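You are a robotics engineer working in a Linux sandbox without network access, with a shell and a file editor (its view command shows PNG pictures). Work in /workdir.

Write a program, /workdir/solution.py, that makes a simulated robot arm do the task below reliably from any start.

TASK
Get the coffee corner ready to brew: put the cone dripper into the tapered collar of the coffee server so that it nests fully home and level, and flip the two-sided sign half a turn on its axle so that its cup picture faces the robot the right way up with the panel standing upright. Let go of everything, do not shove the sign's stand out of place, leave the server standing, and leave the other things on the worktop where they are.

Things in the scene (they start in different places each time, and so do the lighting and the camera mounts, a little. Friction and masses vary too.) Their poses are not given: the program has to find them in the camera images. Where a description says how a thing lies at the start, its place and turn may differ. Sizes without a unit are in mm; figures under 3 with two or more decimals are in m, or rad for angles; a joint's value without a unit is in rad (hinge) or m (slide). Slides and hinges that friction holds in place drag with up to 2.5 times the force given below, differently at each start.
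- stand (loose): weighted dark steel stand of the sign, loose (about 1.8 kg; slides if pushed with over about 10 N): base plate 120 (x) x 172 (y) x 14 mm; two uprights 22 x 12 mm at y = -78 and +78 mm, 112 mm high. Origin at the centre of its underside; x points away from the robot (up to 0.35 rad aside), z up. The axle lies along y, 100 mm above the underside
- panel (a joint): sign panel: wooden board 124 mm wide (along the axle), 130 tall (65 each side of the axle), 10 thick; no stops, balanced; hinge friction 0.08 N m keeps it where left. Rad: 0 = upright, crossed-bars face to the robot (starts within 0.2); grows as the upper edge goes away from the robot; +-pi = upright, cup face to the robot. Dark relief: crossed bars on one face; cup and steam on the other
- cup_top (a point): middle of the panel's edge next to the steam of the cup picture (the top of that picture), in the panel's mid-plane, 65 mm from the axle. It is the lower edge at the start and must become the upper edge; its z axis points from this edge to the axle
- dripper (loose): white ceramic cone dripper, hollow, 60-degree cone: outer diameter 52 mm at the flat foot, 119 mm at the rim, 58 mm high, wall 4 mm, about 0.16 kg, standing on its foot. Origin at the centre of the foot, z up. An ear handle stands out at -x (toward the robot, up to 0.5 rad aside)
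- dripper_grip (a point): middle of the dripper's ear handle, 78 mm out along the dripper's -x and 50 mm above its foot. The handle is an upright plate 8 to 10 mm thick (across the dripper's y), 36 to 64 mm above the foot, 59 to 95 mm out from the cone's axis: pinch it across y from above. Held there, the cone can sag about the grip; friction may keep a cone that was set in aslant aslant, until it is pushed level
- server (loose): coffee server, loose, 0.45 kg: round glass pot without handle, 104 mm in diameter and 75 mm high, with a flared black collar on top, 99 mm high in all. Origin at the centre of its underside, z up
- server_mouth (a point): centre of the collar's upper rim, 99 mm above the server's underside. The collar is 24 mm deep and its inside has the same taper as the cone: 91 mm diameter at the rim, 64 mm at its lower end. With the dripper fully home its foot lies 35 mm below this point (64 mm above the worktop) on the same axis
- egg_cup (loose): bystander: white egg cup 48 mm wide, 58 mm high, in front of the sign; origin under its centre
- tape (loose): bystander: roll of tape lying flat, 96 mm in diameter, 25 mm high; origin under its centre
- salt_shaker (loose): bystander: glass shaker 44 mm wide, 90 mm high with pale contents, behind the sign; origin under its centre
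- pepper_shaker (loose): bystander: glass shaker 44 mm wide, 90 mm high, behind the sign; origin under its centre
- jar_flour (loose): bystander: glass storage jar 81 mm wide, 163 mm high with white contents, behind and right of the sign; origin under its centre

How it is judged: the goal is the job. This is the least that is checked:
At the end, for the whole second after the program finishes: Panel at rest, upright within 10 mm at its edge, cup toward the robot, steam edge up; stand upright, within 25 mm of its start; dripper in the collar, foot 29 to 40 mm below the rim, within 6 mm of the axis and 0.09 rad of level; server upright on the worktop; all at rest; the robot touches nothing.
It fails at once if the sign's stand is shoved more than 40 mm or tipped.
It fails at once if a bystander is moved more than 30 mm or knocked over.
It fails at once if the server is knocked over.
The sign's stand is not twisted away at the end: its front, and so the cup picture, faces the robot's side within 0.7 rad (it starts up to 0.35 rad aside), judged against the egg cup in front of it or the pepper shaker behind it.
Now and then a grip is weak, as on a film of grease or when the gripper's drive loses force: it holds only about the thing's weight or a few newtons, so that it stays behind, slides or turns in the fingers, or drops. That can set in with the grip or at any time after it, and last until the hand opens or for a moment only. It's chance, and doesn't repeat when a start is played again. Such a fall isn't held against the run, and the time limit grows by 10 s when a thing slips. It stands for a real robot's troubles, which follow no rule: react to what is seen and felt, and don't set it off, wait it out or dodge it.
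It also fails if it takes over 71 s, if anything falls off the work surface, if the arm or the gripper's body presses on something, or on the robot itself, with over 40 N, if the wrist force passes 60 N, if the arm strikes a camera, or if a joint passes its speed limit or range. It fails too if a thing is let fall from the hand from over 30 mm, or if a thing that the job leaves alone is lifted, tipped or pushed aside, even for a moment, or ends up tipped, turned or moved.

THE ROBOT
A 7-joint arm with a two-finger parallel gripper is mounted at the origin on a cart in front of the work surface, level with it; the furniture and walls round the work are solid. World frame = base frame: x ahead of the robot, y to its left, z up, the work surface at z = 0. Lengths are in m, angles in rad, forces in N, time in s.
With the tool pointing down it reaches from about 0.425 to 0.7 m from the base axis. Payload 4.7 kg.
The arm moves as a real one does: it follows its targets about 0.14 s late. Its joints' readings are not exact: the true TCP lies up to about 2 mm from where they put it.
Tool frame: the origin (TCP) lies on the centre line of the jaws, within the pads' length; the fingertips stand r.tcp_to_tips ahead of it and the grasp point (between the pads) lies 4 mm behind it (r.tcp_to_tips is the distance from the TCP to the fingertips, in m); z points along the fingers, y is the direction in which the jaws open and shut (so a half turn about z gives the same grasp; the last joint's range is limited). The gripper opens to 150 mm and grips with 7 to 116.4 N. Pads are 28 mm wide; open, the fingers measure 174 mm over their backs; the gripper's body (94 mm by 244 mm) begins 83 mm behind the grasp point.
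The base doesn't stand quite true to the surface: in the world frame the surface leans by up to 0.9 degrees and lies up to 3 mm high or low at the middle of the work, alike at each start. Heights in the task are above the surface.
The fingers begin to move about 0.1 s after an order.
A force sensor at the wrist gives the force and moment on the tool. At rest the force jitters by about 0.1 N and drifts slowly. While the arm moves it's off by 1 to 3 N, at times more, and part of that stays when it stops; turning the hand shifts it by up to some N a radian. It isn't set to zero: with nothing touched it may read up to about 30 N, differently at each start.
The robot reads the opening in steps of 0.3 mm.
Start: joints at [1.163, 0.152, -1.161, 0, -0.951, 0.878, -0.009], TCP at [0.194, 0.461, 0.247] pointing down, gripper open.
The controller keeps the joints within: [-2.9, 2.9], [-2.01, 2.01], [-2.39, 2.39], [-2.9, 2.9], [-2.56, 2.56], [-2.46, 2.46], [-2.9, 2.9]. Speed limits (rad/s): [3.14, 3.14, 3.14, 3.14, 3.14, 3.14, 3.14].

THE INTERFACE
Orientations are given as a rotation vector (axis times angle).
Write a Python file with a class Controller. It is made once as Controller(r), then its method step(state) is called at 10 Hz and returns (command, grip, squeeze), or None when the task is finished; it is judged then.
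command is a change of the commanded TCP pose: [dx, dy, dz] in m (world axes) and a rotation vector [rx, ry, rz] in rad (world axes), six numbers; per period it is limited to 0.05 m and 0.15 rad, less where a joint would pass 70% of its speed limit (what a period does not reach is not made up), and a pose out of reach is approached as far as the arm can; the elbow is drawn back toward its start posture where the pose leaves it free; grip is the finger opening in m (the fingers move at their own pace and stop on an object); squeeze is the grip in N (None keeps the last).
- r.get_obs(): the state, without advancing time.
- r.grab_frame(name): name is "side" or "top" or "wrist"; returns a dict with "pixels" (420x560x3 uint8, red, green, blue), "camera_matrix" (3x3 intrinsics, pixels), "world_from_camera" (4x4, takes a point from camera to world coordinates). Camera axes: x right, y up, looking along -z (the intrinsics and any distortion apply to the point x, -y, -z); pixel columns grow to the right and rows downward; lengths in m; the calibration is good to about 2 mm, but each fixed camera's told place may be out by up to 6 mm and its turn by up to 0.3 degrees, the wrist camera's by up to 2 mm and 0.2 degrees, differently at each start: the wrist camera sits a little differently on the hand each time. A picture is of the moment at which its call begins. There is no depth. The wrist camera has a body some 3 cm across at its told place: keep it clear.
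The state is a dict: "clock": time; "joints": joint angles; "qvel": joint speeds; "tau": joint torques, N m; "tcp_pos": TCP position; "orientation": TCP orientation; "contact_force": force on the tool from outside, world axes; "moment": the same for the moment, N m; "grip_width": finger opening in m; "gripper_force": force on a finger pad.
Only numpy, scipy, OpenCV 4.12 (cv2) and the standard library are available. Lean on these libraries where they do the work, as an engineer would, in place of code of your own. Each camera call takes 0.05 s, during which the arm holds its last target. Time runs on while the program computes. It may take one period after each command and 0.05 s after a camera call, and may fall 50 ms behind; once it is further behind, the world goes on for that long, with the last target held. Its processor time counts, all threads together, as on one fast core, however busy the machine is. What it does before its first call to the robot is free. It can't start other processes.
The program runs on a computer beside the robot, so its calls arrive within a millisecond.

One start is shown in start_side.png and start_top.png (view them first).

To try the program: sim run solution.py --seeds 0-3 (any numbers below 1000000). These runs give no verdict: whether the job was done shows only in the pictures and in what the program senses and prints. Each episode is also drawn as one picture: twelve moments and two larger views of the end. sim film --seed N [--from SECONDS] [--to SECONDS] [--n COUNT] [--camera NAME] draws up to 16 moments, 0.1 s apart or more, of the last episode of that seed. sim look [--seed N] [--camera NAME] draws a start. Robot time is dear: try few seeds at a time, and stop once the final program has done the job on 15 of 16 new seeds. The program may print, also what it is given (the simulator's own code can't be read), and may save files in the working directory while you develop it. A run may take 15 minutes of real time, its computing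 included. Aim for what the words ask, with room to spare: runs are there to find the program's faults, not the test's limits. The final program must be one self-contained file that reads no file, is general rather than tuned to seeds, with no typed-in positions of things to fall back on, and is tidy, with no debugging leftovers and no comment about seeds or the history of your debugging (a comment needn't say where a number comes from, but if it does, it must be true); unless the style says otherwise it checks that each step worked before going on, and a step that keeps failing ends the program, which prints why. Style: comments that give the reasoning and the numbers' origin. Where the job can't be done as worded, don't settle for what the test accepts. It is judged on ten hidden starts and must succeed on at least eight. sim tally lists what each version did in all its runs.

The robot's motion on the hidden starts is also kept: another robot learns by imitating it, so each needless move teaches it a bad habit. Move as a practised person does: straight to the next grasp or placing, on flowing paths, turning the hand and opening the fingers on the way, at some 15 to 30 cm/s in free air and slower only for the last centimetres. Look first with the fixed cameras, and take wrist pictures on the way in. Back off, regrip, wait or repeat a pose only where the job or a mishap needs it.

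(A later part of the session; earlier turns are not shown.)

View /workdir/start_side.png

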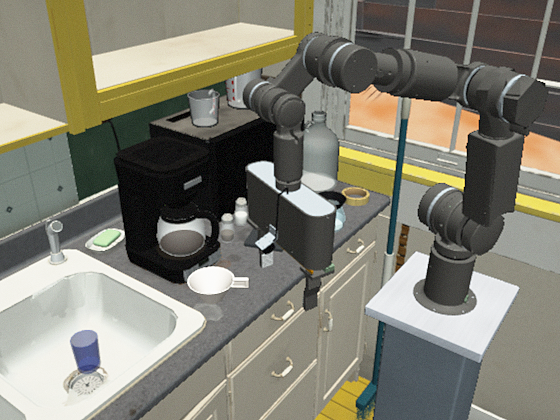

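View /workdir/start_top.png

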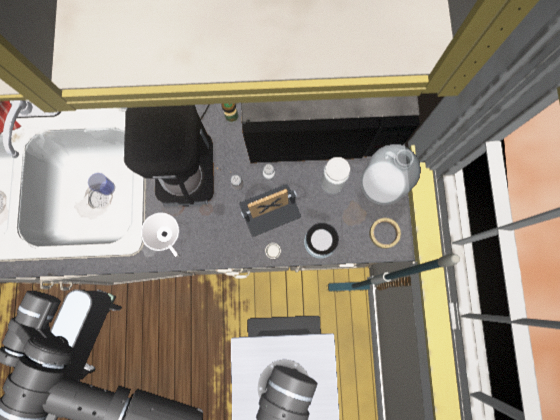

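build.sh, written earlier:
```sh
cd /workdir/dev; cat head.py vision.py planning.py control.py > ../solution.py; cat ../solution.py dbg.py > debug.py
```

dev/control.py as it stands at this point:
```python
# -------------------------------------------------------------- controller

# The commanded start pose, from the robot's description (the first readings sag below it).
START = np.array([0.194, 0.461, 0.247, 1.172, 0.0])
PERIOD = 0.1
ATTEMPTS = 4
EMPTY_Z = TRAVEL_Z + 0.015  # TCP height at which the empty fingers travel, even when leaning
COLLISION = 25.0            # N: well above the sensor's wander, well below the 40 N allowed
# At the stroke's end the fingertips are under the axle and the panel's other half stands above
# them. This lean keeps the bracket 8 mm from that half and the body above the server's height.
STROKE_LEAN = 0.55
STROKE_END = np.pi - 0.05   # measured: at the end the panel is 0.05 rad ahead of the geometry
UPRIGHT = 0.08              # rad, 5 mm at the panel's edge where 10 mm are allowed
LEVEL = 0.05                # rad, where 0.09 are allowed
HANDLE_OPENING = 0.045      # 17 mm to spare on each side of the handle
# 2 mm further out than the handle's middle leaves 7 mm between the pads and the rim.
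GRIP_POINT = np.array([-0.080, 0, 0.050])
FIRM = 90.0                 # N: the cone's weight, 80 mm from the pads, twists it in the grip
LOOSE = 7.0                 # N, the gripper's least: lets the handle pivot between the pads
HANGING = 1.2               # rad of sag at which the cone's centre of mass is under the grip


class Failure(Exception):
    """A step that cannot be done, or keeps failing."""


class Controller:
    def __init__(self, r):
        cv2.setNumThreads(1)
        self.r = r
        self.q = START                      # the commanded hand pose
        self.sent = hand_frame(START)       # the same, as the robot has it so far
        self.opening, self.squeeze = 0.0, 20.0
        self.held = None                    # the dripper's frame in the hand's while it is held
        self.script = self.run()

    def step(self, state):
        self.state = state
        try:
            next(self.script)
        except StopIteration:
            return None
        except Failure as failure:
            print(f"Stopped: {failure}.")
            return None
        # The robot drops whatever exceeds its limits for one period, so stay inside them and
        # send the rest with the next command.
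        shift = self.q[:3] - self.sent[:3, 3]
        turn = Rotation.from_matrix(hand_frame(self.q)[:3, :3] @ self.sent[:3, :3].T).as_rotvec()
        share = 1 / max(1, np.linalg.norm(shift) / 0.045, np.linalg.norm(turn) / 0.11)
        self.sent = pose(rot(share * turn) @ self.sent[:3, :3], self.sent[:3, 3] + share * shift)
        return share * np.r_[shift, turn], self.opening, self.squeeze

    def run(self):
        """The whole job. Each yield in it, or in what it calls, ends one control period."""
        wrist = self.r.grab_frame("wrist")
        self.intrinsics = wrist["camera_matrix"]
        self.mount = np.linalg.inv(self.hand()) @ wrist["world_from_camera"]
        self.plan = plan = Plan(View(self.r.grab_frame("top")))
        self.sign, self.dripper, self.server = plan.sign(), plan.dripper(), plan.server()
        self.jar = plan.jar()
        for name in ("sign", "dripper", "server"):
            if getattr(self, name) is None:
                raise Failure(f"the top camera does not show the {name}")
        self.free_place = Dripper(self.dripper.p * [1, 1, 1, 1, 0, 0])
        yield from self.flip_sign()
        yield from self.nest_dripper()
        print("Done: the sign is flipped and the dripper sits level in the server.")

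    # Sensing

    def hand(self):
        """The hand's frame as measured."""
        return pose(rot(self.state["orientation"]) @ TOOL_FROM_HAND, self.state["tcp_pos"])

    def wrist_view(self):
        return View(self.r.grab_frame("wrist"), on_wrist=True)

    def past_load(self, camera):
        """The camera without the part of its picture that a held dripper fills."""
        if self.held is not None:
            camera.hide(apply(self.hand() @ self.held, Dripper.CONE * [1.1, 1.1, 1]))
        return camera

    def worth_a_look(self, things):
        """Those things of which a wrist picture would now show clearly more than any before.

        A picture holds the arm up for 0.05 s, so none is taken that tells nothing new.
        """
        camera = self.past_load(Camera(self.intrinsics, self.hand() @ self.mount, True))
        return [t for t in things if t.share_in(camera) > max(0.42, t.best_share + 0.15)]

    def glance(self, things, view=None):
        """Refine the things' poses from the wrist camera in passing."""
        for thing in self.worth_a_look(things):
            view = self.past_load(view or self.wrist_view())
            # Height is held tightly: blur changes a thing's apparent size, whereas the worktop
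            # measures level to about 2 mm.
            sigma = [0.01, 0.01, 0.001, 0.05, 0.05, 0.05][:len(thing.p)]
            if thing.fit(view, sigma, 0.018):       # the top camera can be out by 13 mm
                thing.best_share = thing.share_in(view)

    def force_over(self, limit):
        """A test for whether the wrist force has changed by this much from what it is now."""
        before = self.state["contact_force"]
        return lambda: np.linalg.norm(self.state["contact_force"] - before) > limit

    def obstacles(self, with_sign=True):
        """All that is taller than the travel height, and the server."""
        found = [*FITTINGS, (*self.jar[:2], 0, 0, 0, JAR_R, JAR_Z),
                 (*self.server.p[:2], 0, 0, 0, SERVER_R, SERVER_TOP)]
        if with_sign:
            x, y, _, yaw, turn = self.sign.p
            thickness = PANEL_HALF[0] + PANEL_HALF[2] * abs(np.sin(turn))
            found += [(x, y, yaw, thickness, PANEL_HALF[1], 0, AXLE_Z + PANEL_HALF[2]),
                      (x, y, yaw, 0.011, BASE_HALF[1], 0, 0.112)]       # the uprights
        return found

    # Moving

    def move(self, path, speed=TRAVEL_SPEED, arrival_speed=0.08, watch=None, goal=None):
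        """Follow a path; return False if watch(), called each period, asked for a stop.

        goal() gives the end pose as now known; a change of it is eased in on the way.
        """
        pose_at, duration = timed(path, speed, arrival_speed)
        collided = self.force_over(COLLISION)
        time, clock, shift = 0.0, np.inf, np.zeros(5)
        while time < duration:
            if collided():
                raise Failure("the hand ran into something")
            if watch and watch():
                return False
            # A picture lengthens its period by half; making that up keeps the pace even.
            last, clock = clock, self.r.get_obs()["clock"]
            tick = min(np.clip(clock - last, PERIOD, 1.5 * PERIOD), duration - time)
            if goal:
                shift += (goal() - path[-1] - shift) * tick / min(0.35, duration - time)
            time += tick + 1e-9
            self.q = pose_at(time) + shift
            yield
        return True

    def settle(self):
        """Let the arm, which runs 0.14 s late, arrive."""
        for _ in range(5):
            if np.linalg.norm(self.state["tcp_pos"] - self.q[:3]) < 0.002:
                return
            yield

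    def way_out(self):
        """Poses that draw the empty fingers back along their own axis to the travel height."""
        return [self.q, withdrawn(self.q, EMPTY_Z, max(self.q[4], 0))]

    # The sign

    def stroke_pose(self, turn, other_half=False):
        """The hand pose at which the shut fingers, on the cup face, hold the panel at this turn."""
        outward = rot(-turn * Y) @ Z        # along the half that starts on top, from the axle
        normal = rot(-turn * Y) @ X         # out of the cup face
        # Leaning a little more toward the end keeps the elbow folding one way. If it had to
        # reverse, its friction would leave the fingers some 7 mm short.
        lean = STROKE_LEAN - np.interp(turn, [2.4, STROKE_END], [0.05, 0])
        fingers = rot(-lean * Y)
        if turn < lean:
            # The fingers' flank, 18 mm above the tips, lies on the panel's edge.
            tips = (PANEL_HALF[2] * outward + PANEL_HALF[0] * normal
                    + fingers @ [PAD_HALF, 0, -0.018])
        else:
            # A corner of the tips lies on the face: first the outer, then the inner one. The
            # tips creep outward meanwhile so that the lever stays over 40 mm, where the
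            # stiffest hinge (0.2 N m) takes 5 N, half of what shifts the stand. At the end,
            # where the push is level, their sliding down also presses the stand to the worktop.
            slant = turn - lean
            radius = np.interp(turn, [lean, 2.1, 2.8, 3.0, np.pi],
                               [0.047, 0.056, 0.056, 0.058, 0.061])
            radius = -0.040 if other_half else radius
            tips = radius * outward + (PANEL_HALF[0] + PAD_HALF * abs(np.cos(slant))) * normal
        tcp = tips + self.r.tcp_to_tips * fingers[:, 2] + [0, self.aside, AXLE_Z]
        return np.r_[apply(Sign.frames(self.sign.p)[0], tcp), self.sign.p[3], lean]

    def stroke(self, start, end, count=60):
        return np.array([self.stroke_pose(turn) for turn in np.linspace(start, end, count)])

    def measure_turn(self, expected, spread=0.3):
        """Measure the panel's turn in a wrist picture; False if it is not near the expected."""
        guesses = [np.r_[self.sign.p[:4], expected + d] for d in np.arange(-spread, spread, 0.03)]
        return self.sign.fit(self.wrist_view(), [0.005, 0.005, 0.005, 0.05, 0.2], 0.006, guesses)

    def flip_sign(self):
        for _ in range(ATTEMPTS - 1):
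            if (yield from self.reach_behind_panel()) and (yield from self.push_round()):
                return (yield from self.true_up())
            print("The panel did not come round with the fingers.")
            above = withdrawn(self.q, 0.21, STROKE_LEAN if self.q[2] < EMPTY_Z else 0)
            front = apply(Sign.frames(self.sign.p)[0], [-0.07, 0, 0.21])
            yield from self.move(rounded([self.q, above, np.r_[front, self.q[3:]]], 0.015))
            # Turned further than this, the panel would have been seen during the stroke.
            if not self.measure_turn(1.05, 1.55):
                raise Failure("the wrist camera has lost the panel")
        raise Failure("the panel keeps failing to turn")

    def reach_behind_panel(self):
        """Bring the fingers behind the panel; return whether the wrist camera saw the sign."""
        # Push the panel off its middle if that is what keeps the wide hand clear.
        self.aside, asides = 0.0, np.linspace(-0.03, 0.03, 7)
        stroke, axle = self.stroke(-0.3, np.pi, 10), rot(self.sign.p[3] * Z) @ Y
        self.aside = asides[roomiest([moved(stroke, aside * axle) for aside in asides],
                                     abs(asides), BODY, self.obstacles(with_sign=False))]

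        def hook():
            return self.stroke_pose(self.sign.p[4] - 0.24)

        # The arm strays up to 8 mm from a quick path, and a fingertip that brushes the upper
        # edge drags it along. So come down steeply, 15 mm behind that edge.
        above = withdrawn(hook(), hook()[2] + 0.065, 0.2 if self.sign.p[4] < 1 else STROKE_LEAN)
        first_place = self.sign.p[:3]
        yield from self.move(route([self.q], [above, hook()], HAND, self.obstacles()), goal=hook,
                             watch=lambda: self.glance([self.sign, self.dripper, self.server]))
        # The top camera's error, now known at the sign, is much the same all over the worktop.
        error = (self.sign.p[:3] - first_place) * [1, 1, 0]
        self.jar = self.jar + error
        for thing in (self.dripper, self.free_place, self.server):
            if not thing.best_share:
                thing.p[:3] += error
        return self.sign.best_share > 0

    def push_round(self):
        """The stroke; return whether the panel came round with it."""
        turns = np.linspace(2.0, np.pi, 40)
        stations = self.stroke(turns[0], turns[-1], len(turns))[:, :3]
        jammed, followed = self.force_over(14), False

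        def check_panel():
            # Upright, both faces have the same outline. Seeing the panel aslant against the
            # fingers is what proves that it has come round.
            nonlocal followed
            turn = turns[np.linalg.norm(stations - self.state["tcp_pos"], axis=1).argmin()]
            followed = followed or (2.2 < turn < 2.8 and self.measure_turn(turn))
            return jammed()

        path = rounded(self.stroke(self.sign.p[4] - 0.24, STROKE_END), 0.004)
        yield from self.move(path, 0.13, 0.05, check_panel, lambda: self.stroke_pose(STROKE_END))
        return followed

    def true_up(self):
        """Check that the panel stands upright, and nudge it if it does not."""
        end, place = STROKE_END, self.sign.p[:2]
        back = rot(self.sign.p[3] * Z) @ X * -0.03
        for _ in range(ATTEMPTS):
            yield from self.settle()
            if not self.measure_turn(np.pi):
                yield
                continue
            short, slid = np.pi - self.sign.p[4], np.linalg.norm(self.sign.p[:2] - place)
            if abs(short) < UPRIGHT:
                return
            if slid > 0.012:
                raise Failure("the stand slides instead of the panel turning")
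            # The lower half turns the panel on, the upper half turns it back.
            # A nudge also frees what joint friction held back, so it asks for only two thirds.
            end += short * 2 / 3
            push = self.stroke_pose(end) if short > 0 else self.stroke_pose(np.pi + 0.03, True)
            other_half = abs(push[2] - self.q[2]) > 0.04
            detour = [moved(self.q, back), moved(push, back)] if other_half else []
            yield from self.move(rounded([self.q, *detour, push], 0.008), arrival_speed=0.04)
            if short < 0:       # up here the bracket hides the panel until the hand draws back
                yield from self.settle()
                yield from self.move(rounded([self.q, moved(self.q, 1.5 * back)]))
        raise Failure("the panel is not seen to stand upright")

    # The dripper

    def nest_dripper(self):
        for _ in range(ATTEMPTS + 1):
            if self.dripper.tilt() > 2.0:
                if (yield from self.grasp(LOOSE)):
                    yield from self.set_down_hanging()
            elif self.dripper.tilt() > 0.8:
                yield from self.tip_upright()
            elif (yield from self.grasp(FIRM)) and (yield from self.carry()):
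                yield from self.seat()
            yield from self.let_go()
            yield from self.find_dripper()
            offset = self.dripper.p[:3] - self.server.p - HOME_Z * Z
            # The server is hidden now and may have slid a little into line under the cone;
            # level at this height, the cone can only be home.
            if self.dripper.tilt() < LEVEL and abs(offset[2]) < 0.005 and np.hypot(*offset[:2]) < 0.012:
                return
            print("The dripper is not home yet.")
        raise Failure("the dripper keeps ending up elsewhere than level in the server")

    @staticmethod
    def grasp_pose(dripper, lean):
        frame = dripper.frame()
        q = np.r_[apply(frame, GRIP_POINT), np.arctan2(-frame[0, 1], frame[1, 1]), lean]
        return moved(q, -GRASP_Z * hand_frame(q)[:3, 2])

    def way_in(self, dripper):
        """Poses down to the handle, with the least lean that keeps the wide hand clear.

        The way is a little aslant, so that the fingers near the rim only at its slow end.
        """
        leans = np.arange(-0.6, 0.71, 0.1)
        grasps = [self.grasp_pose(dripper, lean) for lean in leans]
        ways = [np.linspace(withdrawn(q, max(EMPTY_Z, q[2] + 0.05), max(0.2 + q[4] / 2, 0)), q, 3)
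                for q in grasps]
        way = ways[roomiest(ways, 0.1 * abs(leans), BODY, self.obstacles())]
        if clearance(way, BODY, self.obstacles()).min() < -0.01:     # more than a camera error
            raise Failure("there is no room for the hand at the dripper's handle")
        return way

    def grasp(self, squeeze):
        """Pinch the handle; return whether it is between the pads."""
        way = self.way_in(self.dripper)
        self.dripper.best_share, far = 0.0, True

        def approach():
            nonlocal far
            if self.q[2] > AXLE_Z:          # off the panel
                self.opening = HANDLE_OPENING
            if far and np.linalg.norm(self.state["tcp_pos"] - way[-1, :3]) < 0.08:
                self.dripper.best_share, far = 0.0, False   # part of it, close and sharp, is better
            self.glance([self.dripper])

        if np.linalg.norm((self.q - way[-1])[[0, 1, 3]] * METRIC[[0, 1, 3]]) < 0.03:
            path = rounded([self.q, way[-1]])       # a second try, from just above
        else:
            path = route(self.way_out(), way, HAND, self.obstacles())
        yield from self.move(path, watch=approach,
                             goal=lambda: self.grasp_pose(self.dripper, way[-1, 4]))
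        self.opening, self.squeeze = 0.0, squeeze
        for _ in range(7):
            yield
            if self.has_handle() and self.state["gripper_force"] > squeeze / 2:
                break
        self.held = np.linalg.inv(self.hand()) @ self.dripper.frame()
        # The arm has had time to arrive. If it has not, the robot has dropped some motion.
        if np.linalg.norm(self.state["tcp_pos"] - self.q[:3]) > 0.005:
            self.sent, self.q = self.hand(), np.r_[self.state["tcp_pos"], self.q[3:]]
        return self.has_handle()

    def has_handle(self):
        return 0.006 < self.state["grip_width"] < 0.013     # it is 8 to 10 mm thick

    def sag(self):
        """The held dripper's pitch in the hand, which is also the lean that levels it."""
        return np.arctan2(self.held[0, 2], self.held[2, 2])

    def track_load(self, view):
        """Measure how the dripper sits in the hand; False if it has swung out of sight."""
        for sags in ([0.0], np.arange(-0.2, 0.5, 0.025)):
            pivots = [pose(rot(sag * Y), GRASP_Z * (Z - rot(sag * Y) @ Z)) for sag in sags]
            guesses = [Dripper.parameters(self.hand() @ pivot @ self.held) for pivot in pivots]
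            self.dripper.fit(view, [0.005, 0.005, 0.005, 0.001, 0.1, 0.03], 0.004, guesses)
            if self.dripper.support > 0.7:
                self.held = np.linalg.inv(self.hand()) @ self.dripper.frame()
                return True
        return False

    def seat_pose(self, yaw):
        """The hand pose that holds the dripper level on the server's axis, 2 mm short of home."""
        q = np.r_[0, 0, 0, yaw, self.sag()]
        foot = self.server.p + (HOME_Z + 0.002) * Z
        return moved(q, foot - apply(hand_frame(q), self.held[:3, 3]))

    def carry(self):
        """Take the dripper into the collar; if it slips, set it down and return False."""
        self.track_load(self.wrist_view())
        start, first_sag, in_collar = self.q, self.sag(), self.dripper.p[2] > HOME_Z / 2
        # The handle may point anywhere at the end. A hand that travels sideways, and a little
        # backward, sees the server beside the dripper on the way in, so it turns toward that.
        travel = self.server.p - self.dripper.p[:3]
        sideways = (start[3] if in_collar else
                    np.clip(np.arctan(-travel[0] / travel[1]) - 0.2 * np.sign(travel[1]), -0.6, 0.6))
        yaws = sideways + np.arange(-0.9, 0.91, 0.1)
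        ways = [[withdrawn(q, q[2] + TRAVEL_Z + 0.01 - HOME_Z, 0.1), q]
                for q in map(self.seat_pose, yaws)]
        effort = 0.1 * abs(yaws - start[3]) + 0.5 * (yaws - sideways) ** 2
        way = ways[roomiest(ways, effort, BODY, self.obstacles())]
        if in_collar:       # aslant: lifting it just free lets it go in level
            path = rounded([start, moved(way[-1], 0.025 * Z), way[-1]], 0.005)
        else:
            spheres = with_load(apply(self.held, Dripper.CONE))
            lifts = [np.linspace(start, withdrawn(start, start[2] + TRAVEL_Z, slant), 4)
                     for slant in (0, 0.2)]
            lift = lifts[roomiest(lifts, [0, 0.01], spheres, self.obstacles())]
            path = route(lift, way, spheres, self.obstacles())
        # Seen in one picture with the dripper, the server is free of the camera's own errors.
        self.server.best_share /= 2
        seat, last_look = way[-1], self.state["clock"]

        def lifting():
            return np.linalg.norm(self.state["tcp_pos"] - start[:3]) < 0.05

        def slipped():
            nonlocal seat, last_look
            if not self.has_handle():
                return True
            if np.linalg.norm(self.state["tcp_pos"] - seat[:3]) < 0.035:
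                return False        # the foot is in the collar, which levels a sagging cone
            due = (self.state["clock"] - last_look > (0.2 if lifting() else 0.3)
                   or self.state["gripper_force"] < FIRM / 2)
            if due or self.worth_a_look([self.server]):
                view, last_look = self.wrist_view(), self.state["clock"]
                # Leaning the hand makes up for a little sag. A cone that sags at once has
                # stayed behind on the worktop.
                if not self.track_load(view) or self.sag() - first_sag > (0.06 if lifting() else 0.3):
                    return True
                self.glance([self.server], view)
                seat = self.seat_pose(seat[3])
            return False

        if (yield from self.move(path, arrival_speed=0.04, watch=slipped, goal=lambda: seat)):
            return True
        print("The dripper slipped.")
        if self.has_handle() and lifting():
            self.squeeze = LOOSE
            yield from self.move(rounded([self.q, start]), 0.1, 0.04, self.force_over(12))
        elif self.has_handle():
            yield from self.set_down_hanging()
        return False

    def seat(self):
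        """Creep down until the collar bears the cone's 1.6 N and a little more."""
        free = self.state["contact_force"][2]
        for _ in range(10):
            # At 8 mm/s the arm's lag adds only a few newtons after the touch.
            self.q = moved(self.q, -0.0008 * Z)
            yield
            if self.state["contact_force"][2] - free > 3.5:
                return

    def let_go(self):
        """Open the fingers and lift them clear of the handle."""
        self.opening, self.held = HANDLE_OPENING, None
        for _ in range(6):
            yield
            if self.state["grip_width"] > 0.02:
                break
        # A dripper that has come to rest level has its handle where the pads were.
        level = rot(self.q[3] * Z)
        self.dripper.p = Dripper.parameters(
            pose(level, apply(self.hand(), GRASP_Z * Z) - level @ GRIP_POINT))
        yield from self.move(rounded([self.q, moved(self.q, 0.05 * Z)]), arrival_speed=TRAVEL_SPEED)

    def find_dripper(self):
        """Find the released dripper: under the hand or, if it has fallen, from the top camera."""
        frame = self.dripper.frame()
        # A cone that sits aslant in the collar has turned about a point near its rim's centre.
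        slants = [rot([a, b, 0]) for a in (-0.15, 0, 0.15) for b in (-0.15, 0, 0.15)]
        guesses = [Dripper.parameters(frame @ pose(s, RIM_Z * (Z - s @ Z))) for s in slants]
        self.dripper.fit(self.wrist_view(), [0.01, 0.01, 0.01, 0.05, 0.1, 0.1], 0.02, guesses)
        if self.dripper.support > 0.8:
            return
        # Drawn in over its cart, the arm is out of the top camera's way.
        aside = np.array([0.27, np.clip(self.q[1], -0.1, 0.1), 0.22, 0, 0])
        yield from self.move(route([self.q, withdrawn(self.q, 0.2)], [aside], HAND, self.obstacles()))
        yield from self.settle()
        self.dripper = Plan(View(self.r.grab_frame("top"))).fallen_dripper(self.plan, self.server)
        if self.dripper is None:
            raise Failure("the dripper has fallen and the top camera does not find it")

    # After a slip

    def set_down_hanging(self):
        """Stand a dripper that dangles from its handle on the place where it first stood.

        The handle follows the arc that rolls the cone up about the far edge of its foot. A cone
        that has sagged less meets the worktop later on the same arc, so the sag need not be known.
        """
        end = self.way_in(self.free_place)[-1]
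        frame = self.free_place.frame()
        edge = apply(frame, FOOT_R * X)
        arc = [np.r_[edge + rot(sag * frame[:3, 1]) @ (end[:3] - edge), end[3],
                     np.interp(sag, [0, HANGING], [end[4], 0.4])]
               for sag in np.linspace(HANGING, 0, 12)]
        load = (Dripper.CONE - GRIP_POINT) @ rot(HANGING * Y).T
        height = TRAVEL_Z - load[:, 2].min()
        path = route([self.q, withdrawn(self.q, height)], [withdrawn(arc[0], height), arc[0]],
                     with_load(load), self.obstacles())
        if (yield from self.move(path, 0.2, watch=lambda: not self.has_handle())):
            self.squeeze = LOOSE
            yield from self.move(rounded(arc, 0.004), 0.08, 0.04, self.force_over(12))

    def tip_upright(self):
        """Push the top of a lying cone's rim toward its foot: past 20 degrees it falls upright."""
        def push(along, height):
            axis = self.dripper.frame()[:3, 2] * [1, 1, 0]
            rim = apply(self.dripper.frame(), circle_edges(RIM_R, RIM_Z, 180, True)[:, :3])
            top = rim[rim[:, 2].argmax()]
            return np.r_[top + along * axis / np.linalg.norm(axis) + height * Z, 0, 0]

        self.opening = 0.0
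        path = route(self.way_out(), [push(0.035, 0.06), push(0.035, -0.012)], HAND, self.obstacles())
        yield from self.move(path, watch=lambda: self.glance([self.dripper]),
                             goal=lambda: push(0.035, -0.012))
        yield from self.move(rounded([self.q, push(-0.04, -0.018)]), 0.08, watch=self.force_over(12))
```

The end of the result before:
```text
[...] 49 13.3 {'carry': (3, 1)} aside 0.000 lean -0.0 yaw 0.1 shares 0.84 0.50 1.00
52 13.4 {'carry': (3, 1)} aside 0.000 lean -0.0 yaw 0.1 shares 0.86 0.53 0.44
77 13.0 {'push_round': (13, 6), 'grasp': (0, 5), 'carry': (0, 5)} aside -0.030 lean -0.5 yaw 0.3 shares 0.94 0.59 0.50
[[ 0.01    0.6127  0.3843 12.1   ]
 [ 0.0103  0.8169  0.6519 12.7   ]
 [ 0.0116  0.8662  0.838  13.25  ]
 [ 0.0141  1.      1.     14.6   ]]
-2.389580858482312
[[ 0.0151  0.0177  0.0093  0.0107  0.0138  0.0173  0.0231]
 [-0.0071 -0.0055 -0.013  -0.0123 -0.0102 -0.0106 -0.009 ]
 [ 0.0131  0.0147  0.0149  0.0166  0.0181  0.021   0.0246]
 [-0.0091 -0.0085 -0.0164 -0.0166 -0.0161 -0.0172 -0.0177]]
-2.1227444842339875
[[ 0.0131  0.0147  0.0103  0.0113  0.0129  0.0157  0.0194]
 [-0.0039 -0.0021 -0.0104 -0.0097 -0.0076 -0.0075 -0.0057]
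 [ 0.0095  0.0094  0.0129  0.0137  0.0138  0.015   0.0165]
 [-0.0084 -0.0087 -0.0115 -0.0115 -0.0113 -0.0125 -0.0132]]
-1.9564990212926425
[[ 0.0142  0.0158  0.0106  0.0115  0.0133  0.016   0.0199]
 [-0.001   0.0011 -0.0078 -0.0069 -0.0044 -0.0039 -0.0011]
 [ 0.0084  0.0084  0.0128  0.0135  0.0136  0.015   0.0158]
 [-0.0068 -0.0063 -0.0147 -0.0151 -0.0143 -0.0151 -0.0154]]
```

```bash
cd /workdir/dev; sed -i 's/\[2.4, STROKE_END\], \[0.05, 0\]/[2.2, STROKE_END], [0.06, 0]/' control.py; sh build.sh
cat > tamper.sh <<'E'
# usage: tamper.sh START_STEP N_STEPS OPENING SQUEEZE  (development only: weakens the first carry's grip)
cd /workdir/dev; cp debug.py tampered.py; cat >> tampered.py <<F
    n=0; over=False
    def tamper(s,out):
        if s.held is None:
            s.over=s.n>0; return out
        s.n+=1
        return (out[0],$3,$4) if not s.over and $1<=s.n<$1+$2 else out
F
E
cd ..; sim run dev/debug.py --seeds 101-103 | grep -v drawn; sh dev/tamper.sh 10 999 0 1; sim run dev/tampered.py --seeds 106;  python3 dev/show.py $(ls -t data/r*.pkl|head -1) li 10 17
```

```text
seed 101: ran (17.51 s, 0.46 s of it while the program computed)
  peaks (forces smoothed over 0.04 s; joint_speed as a share of its limit): {'wrist_N': 8.27, 'joint_speed': 0.29}
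  printed:
    Done: the sign is flipped and the dripper sits level in the server.
    /workdir/data/r1930765.pkl
    sign [ 0.4882  0.073  -0.0029  0.071   3.0722] moved [-0.0028  0.0064 -0.0029  0.0056] sup 0.86 aside 0.0 frames 27 failed []
    later [3.074, 3.082, 3.085]
    dripper-server [0.0033 0.0008 0.0655] tilt 0.039 share 0.45
seed 102: ran (18.59 s, 0.54 s of it while the program computed)
  peaks (forces smoothed over 0.04 s; joint_speed as a share of its limit): {'wrist_N': 8.71, 'joint_speed': 0.56}
  printed:
    Done: the sign is flipped and the dripper sits level in the server.
    /workdir/data/r1646602.pkl
    sign [ 0.4489  0.1219 -0.0043 -0.1359  3.0946] moved [ 0.0008 -0.002  -0.0041 -0.0004] sup 0.84 aside 0.0 frames 29 failed []
    later [3.096, 3.09, 3.094, 3.092]
    dripper-server [0.0019 0.0014 0.0623] tilt 0.012 share 0.83
seed 103: ran (17.35 s, 0.45 s of it while the program computed)
  peaks (forces smoothed over 0.04 s; joint_speed as a share of its limit): {'wrist_N': 9.49, 'joint_speed': 0.52}
  printed:
    Done: the sign is flipped and the dripper sits level in the server.
    /workdir/data/r98452758.pkl
    sign [ 0.5052  0.0978 -0.0034  0.2556  3.0848] moved [ 0.0002 -0.0005 -0.0034  0.0032] sup 0.82 aside 0.0 frames 28 failed []
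    later [3.085, 3.083, 3.092, 3.08]
    dripper-server [0.0012 0.0011 0.0626] tilt 0.009 share 0.89
3 run
seed 106: ran (26.52 s, 0.47 s of it while the program computed)
  peaks (forces smoothed over 0.04 s; joint_speed as a share of its limit): {'wrist_N': 8.09, 'joint_speed': 0.51}
  printed:
    The dripper slipped.
    The dripper is not home yet.
    Done: the sign is flipped and the dripper sits level in the server.
    /workdir/data/r94709247.pkl
    sign [ 0.5441  0.0685 -0.0019 -0.0217  3.0974] moved [ 0.0003 -0.0013 -0.0018 -0.0029] sup 0.84 aside 0.0 frames 35 failed [(11.8, 'Dripper', 0.32)]
    later [3.098, 3.093, 3.091, 3.097]
    dripper-server [0.001  0.0002 0.0651] tilt 0.011 share 0.89
seed 106 drawn, picture: /workdir/pics/film_23_106.png
1 run
10.09 [ 0.447 -0.232  0.046  0.199 -0.   ] [ 0.4456 -0.233   0.0503] [ 2.9 -1.6 -0.7] 0.0451 0  nest_dripper/grasp/
10.19 [ 0.447 -0.232  0.046  0.199 -0.   ] [ 0.4464 -0.2326  0.0474] [ 2.6 -1.4 -0.5] 0.0451 0  nest_dripper/grasp/
10.29 [ 0.447 -0.232  0.046  0.199 -0.   ] [ 0.4468 -0.2324  0.0465] [ 2.5 -1.6 -0.3] 0.0315 0  nest_dripper/grasp/
10.39 [ 0.447 -0.232  0.046  0.199 -0.   ] [ 0.4469 -0.2323  0.0463] [ 2.4 -1.6  0.3] 0.0105 0  nest_dripper/grasp/
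10.49 [ 0.447 -0.232  0.049  0.199 -0.   ] [ 0.4469 -0.2323  0.0463] [ 2.2 -2.   0.7] 0.0095 90 [79.7, 0.2, -45.3, -0.0] st_dripper/carry/move/
10.64 [ 0.447 -0.232  0.057  0.199 -0.   ] [ 0.4469 -0.2323  0.0462] [ 2.1 -2.1  1.1] 0.0095 90 [79.7, 0.2, -45.3, -0.0] st_dripper/carry/move/
10.74 [ 0.447 -0.232  0.08   0.199 -0.   ] [ 0.4469 -0.2323  0.0462] [ 2.1 -2.   1. ] 0.0095 90 [79.7, 0.2, -45.2, -0.001] st_dripper/carry/move/
10.89 [ 0.447 -0.232  0.102  0.199 -0.   ] [ 0.443  -0.2302  0.05  ] [ 2.4 -2.5 -6.1] 0.0095 90 [79.7, 0.2, -45.2, -0.001] st_dripper/carry/move/
10.99 [ 0.446 -0.231  0.138  0.198 -0.001] [ 0.4407 -0.229   0.0678] [ 0.6 -1.  -3.6] 0.0095 90 [79.6, 0.3, -45.5, -0.001] st_dripper/carry/move/
11.14 [ 0.445 -0.227  0.155  0.197 -0.001] [ 0.4489 -0.2331  0.0991] [ 4.3 -2.4 -4.8] 0.0095 90 [79.6, 0.3, -45.5, -0.001] st_dripper/carry/move/
11.24 [ 0.443 -0.221  0.166  0.194 -0.001] [ 0.4458 -0.2307  0.1238] [ 3.1 -1.  -1. ] 0.0095 90 [79.6, 0.3, -45.5, -0.001] st_dripper/carry/move/
11.34 [ 0.437 -0.201  0.176  0.187 -0.   ] [ 0.4465 -0.2286  0.1458] [ 2.4 -3.  -1.1] 0.0095 90 [79.6, 0.2, -45.5, -0.0] st_dripper/carry/move/
11.49 [ 0.431 -0.18   0.181  0.179 -0.   ] [ 0.4444 -0.2211  0.1628] [ 2.9 -3.4 -2.9] 0.0095 90 [79.6, 0.2, -45.5, -0.0] st_dripper/carry/move/
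11.59 [ 0.425 -0.154  0.185  0.169 -0.   ] [ 0.4419 -0.2085  0.1749] [ 2.5 -2.9 -1.1] 0.0095 90 [79.6, 0.2, -45.5, -0.0] st_dripper/carry/move/
11.69 [ 0.417 -0.115  0.189  0.154  0.016] [ 0.4383 -0.1891  0.1834] [ 3.6 -3.  -1.3] 0.0098 7 [77.4, 0.4, -48.8, 0.037] st_dripper/carry/move/
11.84 [ 0.417 -0.115  0.192  0.154  0.016] [ 0.427  -0.1531  0.1889] [ 2.7 -2.4 -1.7] 0.0098 7 [59.4, 0.5, -67.7, 0.301] set_down_hanging/move/
11.99 [ 0.417 -0.115  0.201  0.154  0.016] [ 0.4191 -0.119   0.1944] [-1.  10.5 -1.5] 0.0098 7 [59.4, 0.5, -67.7, 0.301] set_down_hanging/move/
12.09 [ 0.417 -0.115  0.214  0.154  0.016] [ 0.4175 -0.1151  0.1958] [ 2.3 -1.  -2.4] 0.0098 7 [59.4, 0.5, -67.7, 0.301] set_down_hanging/move/
12.19 [ 0.417 -0.116  0.233  0.154  0.016] [ 0.4161 -0.1137  0.1974] [ 2.5 -1.5 -4.9] 0.0098 7 [59.4, 0.5, -67.7, 0.301] set_down_hanging/move/
12.29 [ 0.419 -0.117  0.253  0.154  0.016] [ 0.4146 -0.1131  0.2078] [ 1.8 -1.2 -4.1] 0.0098 7 [59.4, 0.5, -67.7, 0.301] set_down_hanging/move/
12.39 [ 0.422 -0.119  0.273  0.155  0.016] [ 0.4164 -0.114   0.226 ] [ 2.6 -0.9 -3.3] 0.0098 7 [59.4, 0.5, -67.7, 0.301] set_down_hanging/move/
12.49 [ 0.427 -0.123  0.292  0.156  0.016] [ 0.4182 -0.1152  0.2466] [ 2.4 -2.4 -1. ] 0.0098 7 [59.4, 0.5, -67.7, 0.301] set_down_hanging/move/
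12.59 [ 0.433 -0.127  0.31   0.158  0.017] [ 0.4209 -0.1171  0.2663] [ 1.2 -2.  -2.8] 0.0098 7 [59.4, 0.5, -67.7, 0.301] set_down_hanging/move/
12.69 [ 0.441 -0.132  0.328  0.16   0.02 ] [ 0.4252 -0.1202  0.2857] [ 2.3 -1.9 -1.6] 0.0098 7 [59.4, 0.5, -67.7, 0.301] set_down_hanging/move/
12.79 [ 0.452 -0.139  0.343  0.163  0.026] [ 0.4304 -0.1236  0.3043] [ 1.9 -1.  -1.7] 0.0098 7 [59.4, 0.5, -67.7, 0.301] set_down_hanging/move/
12.89 [ 0.464 -0.148  0.353  0.166  0.037] [ 0.4361 -0.1279  0.3217] [ 1.2 -0.3 -1.6] 0.0098 7 [59.4, 0.5, -67.7, 0.301] set_down_hanging/move/
12.99 [ 0.477 -0.157  0.358  0.169  0.056] [ 0.446  -0.1343  0.3373] [ 2.5 -2.  -1.6] 0.0098 7 [59.4, 0.5, -67.7, 0.301] set_down_hanging/move/
13.09 [ 0.491 -0.166  0.359  0.173  0.086] [ 0.4573 -0.1419  0.3489] [ 3.  -2.1 -1.5] 0.0098 7 [59.4, 0.5, -67.7, 0.301] set_down_hanging/move/
13.19 [ 0.504 -0.175  0.356  0.177  0.122] [ 0.47   -0.1503  0.3558] [ 2.6 -1.9 -1.4] 0.0098 7 [59.4, 0.5, -67.7, 0.301] set_down_hanging/move/
13.29 [ 0.515 -0.183  0.349  0.179  0.162] [ 0.4834 -0.1592  0.3582] [ 3.2 -1.5  0.1] 0.0098 7 [59.4, 0.5, -67.7, 0.301] set_down_hanging/move/
13.39 [ 0.523 -0.189  0.339  0.182  0.203] [ 0.4962 -0.1687  0.3561] [ 1.7 -0.4 -3.5] 0.0098 7 [59.4, 0.5, -67.7, 0.301] set_down_hanging/move/
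13.49 [ 0.531 -0.194  0.326  0.184  0.241] [ 0.511  -0.179   0.3547] [ 2.8 -2.5  3. ] 0.0098 7 [59.4, 0.5, -67.7, 0.301] set_down_hanging/move/
13.59 [ 0.537 -0.198  0.312  0.185  0.278] [ 0.5202 -0.1861  0.3418] [ 2.5 -1.8 -3.7] 0.0098 7 [59.4, 0.5, -67.7, 0.301] set_down_hanging/move/
13.69 [ 0.542 -0.202  0.297  0.187  0.312] [ 0.5278 -0.193   0.3304] [ 2.2 -1.4 -1. ] 0.0098 7 [59.4, 0.5, -67.7, 0.301] set_down_hanging/move/
13.79 [ 0.546 -0.205  0.28   0.188  0.344] [ 0.533  -0.2003  0.3166] [ 2.3 -1.9 -2. ] 0.0098 7 [59.4, 0.5, -67.7, 0.301] set_down_hanging/move/
13.89 [ 0.55  -0.207  0.263  0.189  0.371] [ 0.5378 -0.2058  0.3017] [ 2.4 -2.6 -2.2] 0.0098 7 [59.4, 0.5, -67.7, 0.301] set_down_hanging/move/
13.99 [ 0.552 -0.209  0.244  0.189  0.389] [ 0.5418 -0.2106  0.2858] [ 1.9 -1.7 -1.8] 0.0098 7 [59.4, 0.5, -67.7, 0.301] set_down_hanging/move/
14.09 [ 0.553 -0.209  0.225  0.19   0.397] [ 0.545  -0.2148  0.2688] [ 2.6 -1.7 -1. ] 0.0098 7 [59.4, 0.5, -67.7, 0.301] set_down_hanging/move/
14.19 [ 0.554 -0.21   0.205  0.19   0.4  ] [ 0.5477 -0.2168  0.2505] [ 2.4 -2.  -1.5] 0.0098 7 [59.4, 0.5, -67.7, 0.301] set_down_hanging/move/
14.29 [ 0.554 -0.21   0.185  0.19   0.4  ] [ 0.5492 -0.2179  0.2311] [ 3.  -2.2 -1.4] 0.0098 7 [59.4, 0.5, -67.7, 0.301] set_down_hanging/move/
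14.39 [ 0.554 -0.21   0.165  0.19   0.4  ] [ 0.5498 -0.2182  0.2115] [ 2.4 -1.8 -1.7] 0.0098 7 [59.4, 0.5, -67.7, 0.301] set_down_hanging/move/
14.49 [ 0.554 -0.21   0.146  0.19   0.4  ] [ 0.5519 -0.2207  0.1954] [ 2.7 -5.7  0.3] 0.0102 7 [59.4, 0.5, -67.7, 0.301] set_down_hanging/move/
14.59 [ 0.554 -0.21   0.132  0.19   0.4  ] [ 0.5522 -0.2199  0.177 ] [ 2.4 -3.2 -0.5] 0.0098 7 [59.4, 0.5, -67.7, 0.301] set_down_hanging/move/
14.69 [ 0.554 -0.21   0.124  0.19   0.4  ] [ 0.5506 -0.2192  0.1567] [ 1.6 -3.9 -1.6] 0.0098 7 [59.4, 0.5, -67.7, 0.301] set_down_hanging/move/
14.79 [ 0.554 -0.21   0.117  0.19   0.4  ] [ 0.5514 -0.2185  0.1415] [ 2.6 -3.2 -1.9] 0.0098 7 [59.4, 0.5, -67.7, 0.301] set_down_hanging/move/
14.89 [ 0.554 -0.21   0.115  0.19   0.4  ] [ 0.5518 -0.2173  0.1295] [ 1.1 -3.6 -1.4] 0.0098 7 [59.4, 0.5, -67.7, 0.301] set_down_hanging/move/
14.99 [ 0.552 -0.21   0.115  0.19   0.394] [ 0.5524 -0.2155  0.1214] [ 1.5 -4.4 -2.6] 0.0102 7 [59.4, 0.5, -67.7, 0.301] set_down_hanging/move/
15.09 [ 0.546 -0.211  0.115  0.19   0.379] [ 0.5526 -0.2129  0.1172] [ 2.3 -2.6 -2.4] 0.0098 7 [59.4, 0.5, -67.7, 0.301] set_down_hanging/move/
15.19 [ 0.541 -0.212  0.115  0.19   0.362] [ 0.5527 -0.2113  0.1164] [ 1.7 -3.  -1.8] 0.0102 7 [59.4, 0.5, -67.7, 0.301] set_down_hanging/move/
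15.29 [ 0.535 -0.213  0.114  0.19   0.345] [ 0.551  -0.2114  0.1155] [ 3.6 -2.1 -0.8] 0.0098 7 [59.4, 0.5, -67.7, 0.301] set_down_hanging/move/
15.39 [ 0.53  -0.214  0.114  0.19   0.329] [ 0.5427 -0.2103  0.1116] [ 2.3 -1.7 -2.7] 0.0098 7 [59.4, 0.5, -67.7, 0.301] set_down_hanging/move/
15.49 [ 0.524 -0.215  0.112  0.19   0.312] [ 0.5351 -0.2104  0.109 ] [ 1.5 -1.5 -3.3] 0.0098 7 [59.4, 0.5, -67.7, 0.301] set_down_hanging/move/
15.59 [ 0.518 -0.216  0.111  0.19   0.295] [ 0.5305 -0.2125  0.1097] [ 2.7 -1.4 -1.3] 0.0098 7 [59.4, 0.5, -67.7, 0.301] set_down_hanging/move/
15.69 [ 0.513 -0.217  0.109  0.19   0.278] [ 0.5256 -0.2143  0.1099] [ 2.2 -2.1 -2. ] 0.0098 7 [59.4, 0.5, -67.7, 0.301] set_down_hanging/move/
15.79 [ 0.508 -0.218  0.107  0.19   0.262] [ 0.5202 -0.2157  0.1095] [ 2.  -1.3 -1.6] 0.0098 7 [59.4, 0.5, -67.7, 0.301] set_down_hanging/move/
15.89 [ 0.502 -0.219  0.105  0.19   0.245] [ 0.515  -0.2171  0.1089] [ 2.3 -1.6 -1.8] 0.0098 7 [59.4, 0.5, -67.7, 0.301] set_down_hanging/move/
15.99 [ 0.497 -0.22   0.103  0.19   0.228] [ 0.5099 -0.2183  0.1081] [ 2.4 -2.  -1.9] 0.0098 7 [59.4, 0.5, -67.7, 0.301] set_down_hanging/move/
16.09 [ 0.492 -0.221  0.1    0.19   0.211] [ 0.505  -0.2196  0.107 ] [ 2.7 -2.  -1.8] 0.0098 7 [59.4, 0.5, -67.7, 0.301] set_down_hanging/move/
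16.19 [ 0.488 -0.222  0.097  0.19   0.195] [ 0.4997 -0.2206  0.1042] [ 2.6 -2.2 -2.1] 0.0098 7 [59.4, 0.5, -67.7, 0.301] set_down_hanging/move/
16.29 [ 0.483 -0.223  0.093  0.19   0.178] [ 0.4959 -0.2217  0.1022] [ 2.4 -1.6  1.8] 0.0098 7 [59.4, 0.5, -67.7, 0.301] set_down_hanging/move/
16.39 [ 0.478 -0.224  0.09   0.19   0.161] [ 0.491  -0.2225  0.0994] [ 1.  -2.   4.2] 0.0098 7 [59.4, 0.5, -67.7, 0.301] set_down_hanging/move/
16.49 [ 0.474 -0.225  0.086  0.19   0.145] [ 0.4859 -0.2237  0.096 ] [ 0.6 -1.8  3.7] 0.0098 7 [59.4, 0.5, -67.7, 0.301] set_down_hanging/move/
16.59 [ 0.47  -0.226  0.082  0.19   0.128] [ 0.4813 -0.2247  0.0925] [ 1.  -1.7  2.9] 0.0098 7 [59.4, 0.5, -67.7, 0.301] set_down_hanging/move/
16.69 [ 0.466 -0.227  0.078  0.19   0.111] [ 0.4768 -0.2256  0.0887] [ 0.7 -1.6  2.7] 0.0098 7 [59.4, 0.5, -67.7, 0.301] set_down_hanging/move/
16.79 [ 0.462 -0.227  0.074  0.19   0.094] [ 0.4726 -0.2264  0.0846] [ 0.8 -1.9  2.3] 0.0098 7 [59.4, 0.5, -67.7, 0.301] set_down_hanging/move/
16.89 [ 0.459 -0.228  0.069  0.19   0.078] [ 0.4685 -0.2271  0.0804] [ 1.7 -1.9  2.1] 0.0098 7 [59.4, 0.5, -67.7, 0.301] set_down_hanging/move/
16.99 [ 0.455 -0.229  0.064  0.19   0.061] [ 0.4643 -0.2275  0.0754] [ 2.  -2.  -0.3] 0.0098 7 [59.4, 0.5, -67.7, 0.301] set_down_hanging/move/
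```

```bash
cd /workdir; python3 dev/show.py data/r1930765.pkl fi 0 3.6; python3 dev/show.py data/r1930765.pkl fl 5.8 6.9;  python3 dev/show.py data/r98452758.pkl fl 5.8 6.9; sim film --seed 106 --from 13.6 --to 17.5 --n 6 --camera wrist
```

View /workdir/m.png

```bash
cd /workdir; cp $(ls -t pics/part_*_106.png | head -1) m2.png
```

View /workdir/m2.png

```text
0.05 Sign True 0.91 142 [0.4941 0.072  0.     0.0729 0.1391]
0.05 Dripper True 0.98 129 [ 0.5762 -0.1438  0.      0.3237 -0.     -0.0002]
0.05 Server True 1.00 108 [ 0.4659  0.3355 -0.    ]
0.94 Server True 1.00 41 [ 0.4643  0.3374 -0.    ]
1.09 Server True 1.00 81 [ 0.464   0.3373 -0.0001]
1.24 Server True 1.00 98 [ 0.4639  0.3372 -0.0001]
1.79 Sign True 0.68 79 [0.488  0.0732 0.     0.0598 0.0932]
2.04 Sign True 0.80 108 [0.4886 0.0733 0.     0.0614 0.0749]
2.29 Sign True 0.60 131 [0.491  0.0667 0.     0.0654 0.099 ]
2.74 Dripper True 0.97 67 [ 0.5731 -0.1424  0.      0.3432  0.0064 -0.0069]
3.09 Dripper True 0.94 90 [ 0.5729 -0.1425  0.0001  0.342   0.0022 -0.0095]
6.29 Sign True 0.85 93 [ 0.4883  0.0731 -0.0028  0.0711  3.0252]
5.89 [0.464 0.071 0.046 0.071 0.55 ] [0.4636 0.0682 0.0466] [ 0.8 -2.7  3. ] 0.0003 1  p_sign/true_up/settle/
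5.99 [0.464 0.071 0.046 0.071 0.55 ] [0.4638 0.0683 0.0463] [ 0.5 -2.6  3. ] 0.0003 1  p_sign/true_up/settle/
6.09 [0.464 0.071 0.046 0.071 0.55 ] [0.4639 0.0684 0.0463] [ 0.5 -2.7  3.2] 0.0003 1  p_sign/true_up/settle/
6.19 [0.464 0.071 0.046 0.071 0.55 ] [0.464  0.0684 0.0463] [ 0.6 -2.8  3. ] 0.0003 1  p_sign/true_up/settle/
6.29 [0.466 0.071 0.044 0.071 0.55 ] [0.464  0.0684 0.0463] [ 0.5 -2.9  3.2] 0.0003 1  lip_sign/true_up/move/
6.44 [0.469 0.072 0.043 0.071 0.55 ] [0.4642 0.0685 0.0461] [ 0.6 -3.   3.3] 0.0003 1  lip_sign/true_up/move/
6.54 [0.469 0.072 0.043 0.071 0.55 ] [0.4649 0.0689 0.0444] [ 0.9 -2.1  3.3] 0.0003 1  lip_sign/true_up/move/
6.64 [0.469 0.072 0.043 0.071 0.55 ] [0.4654 0.0692 0.0418] [ 0.4 -1.8  2.7] 0.0003 1  p_sign/true_up/settle/
6.74 [0.469 0.072 0.043 0.071 0.55 ] [0.4659 0.0694 0.0407] [ 1.  -1.9  3.2] 0.0003 1  p_sign/true_up/settle/
6.84 [0.469 0.072 0.043 0.071 0.55 ] [0.466  0.0695 0.0403] [ 0.9 -1.7  3.3] 0.0003 1  p_sign/true_up/settle/
6.15 Sign True 0.83 92 [ 0.5052  0.0979 -0.0033  0.2556  3.0452]
6.90 Sign True 0.82 92 [ 0.5052  0.0978 -0.0034  0.2556  3.0848]
5.85 [0.482 0.092 0.046 0.255 0.55 ] [0.4817 0.0938 0.0477] [-3.5 -2.4  2.8] 0.0003 2  p_sign/true_up/settle/
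5.95 [0.482 0.092 0.046 0.255 0.55 ] [0.4818 0.0939 0.0476] [-3.2 -2.4  2.9] 0.0003 2  p_sign/true_up/settle/
6.05 [0.482 0.092 0.046 0.255 0.55 ] [0.4819 0.0939 0.0476] [-3.4 -2.5  3. ] 0.0003 2  p_sign/true_up/settle/
6.15 [0.484 0.092 0.044 0.255 0.55 ] [0.4819 0.0939 0.0476] [-3.4 -2.5  2.8] 0.0003 2  lip_sign/true_up/move/
6.30 [0.486 0.093 0.042 0.256 0.55 ] [0.4821 0.0939 0.0474] [-3.4 -2.4  3.2] 0.0003 2  lip_sign/true_up/move/
6.40 [0.486 0.093 0.042 0.256 0.55 ] [0.4825 0.0939 0.0455] [-3.2 -2.6  2.2] 0.0003 2  p_sign/true_up/settle/
6.50 [0.486 0.093 0.042 0.256 0.55 ] [0.4831 0.0939 0.0433] [-2.8 -2.5  1.8] 0.0003 2  p_sign/true_up/settle/
6.60 [0.486 0.093 0.042 0.256 0.55 ] [0.4835 0.094  0.0426] [-3.3 -2.6  2.1] 0.0003 2  p_sign/true_up/settle/
6.70 [0.486 0.093 0.042 0.256 0.55 ] [0.4836 0.094  0.0423] [-3.2 -2.6  2.1] 0.0003 1  p_sign/true_up/settle/
6.80 [0.486 0.093 0.042 0.256 0.55 ] [0.4836 0.094  0.0423] [-3.3 -2.5  2.1] 0.0003 2  p_sign/true_up/settle/
6.90 [0.484 0.092 0.045 0.256 0.55 ] [0.4837 0.094  0.0423] [-3.2 -2.5  2. ] 0.0003 2  st_dripper/grasp/move/
picture: /workdir/pics/part_2_106.png
```

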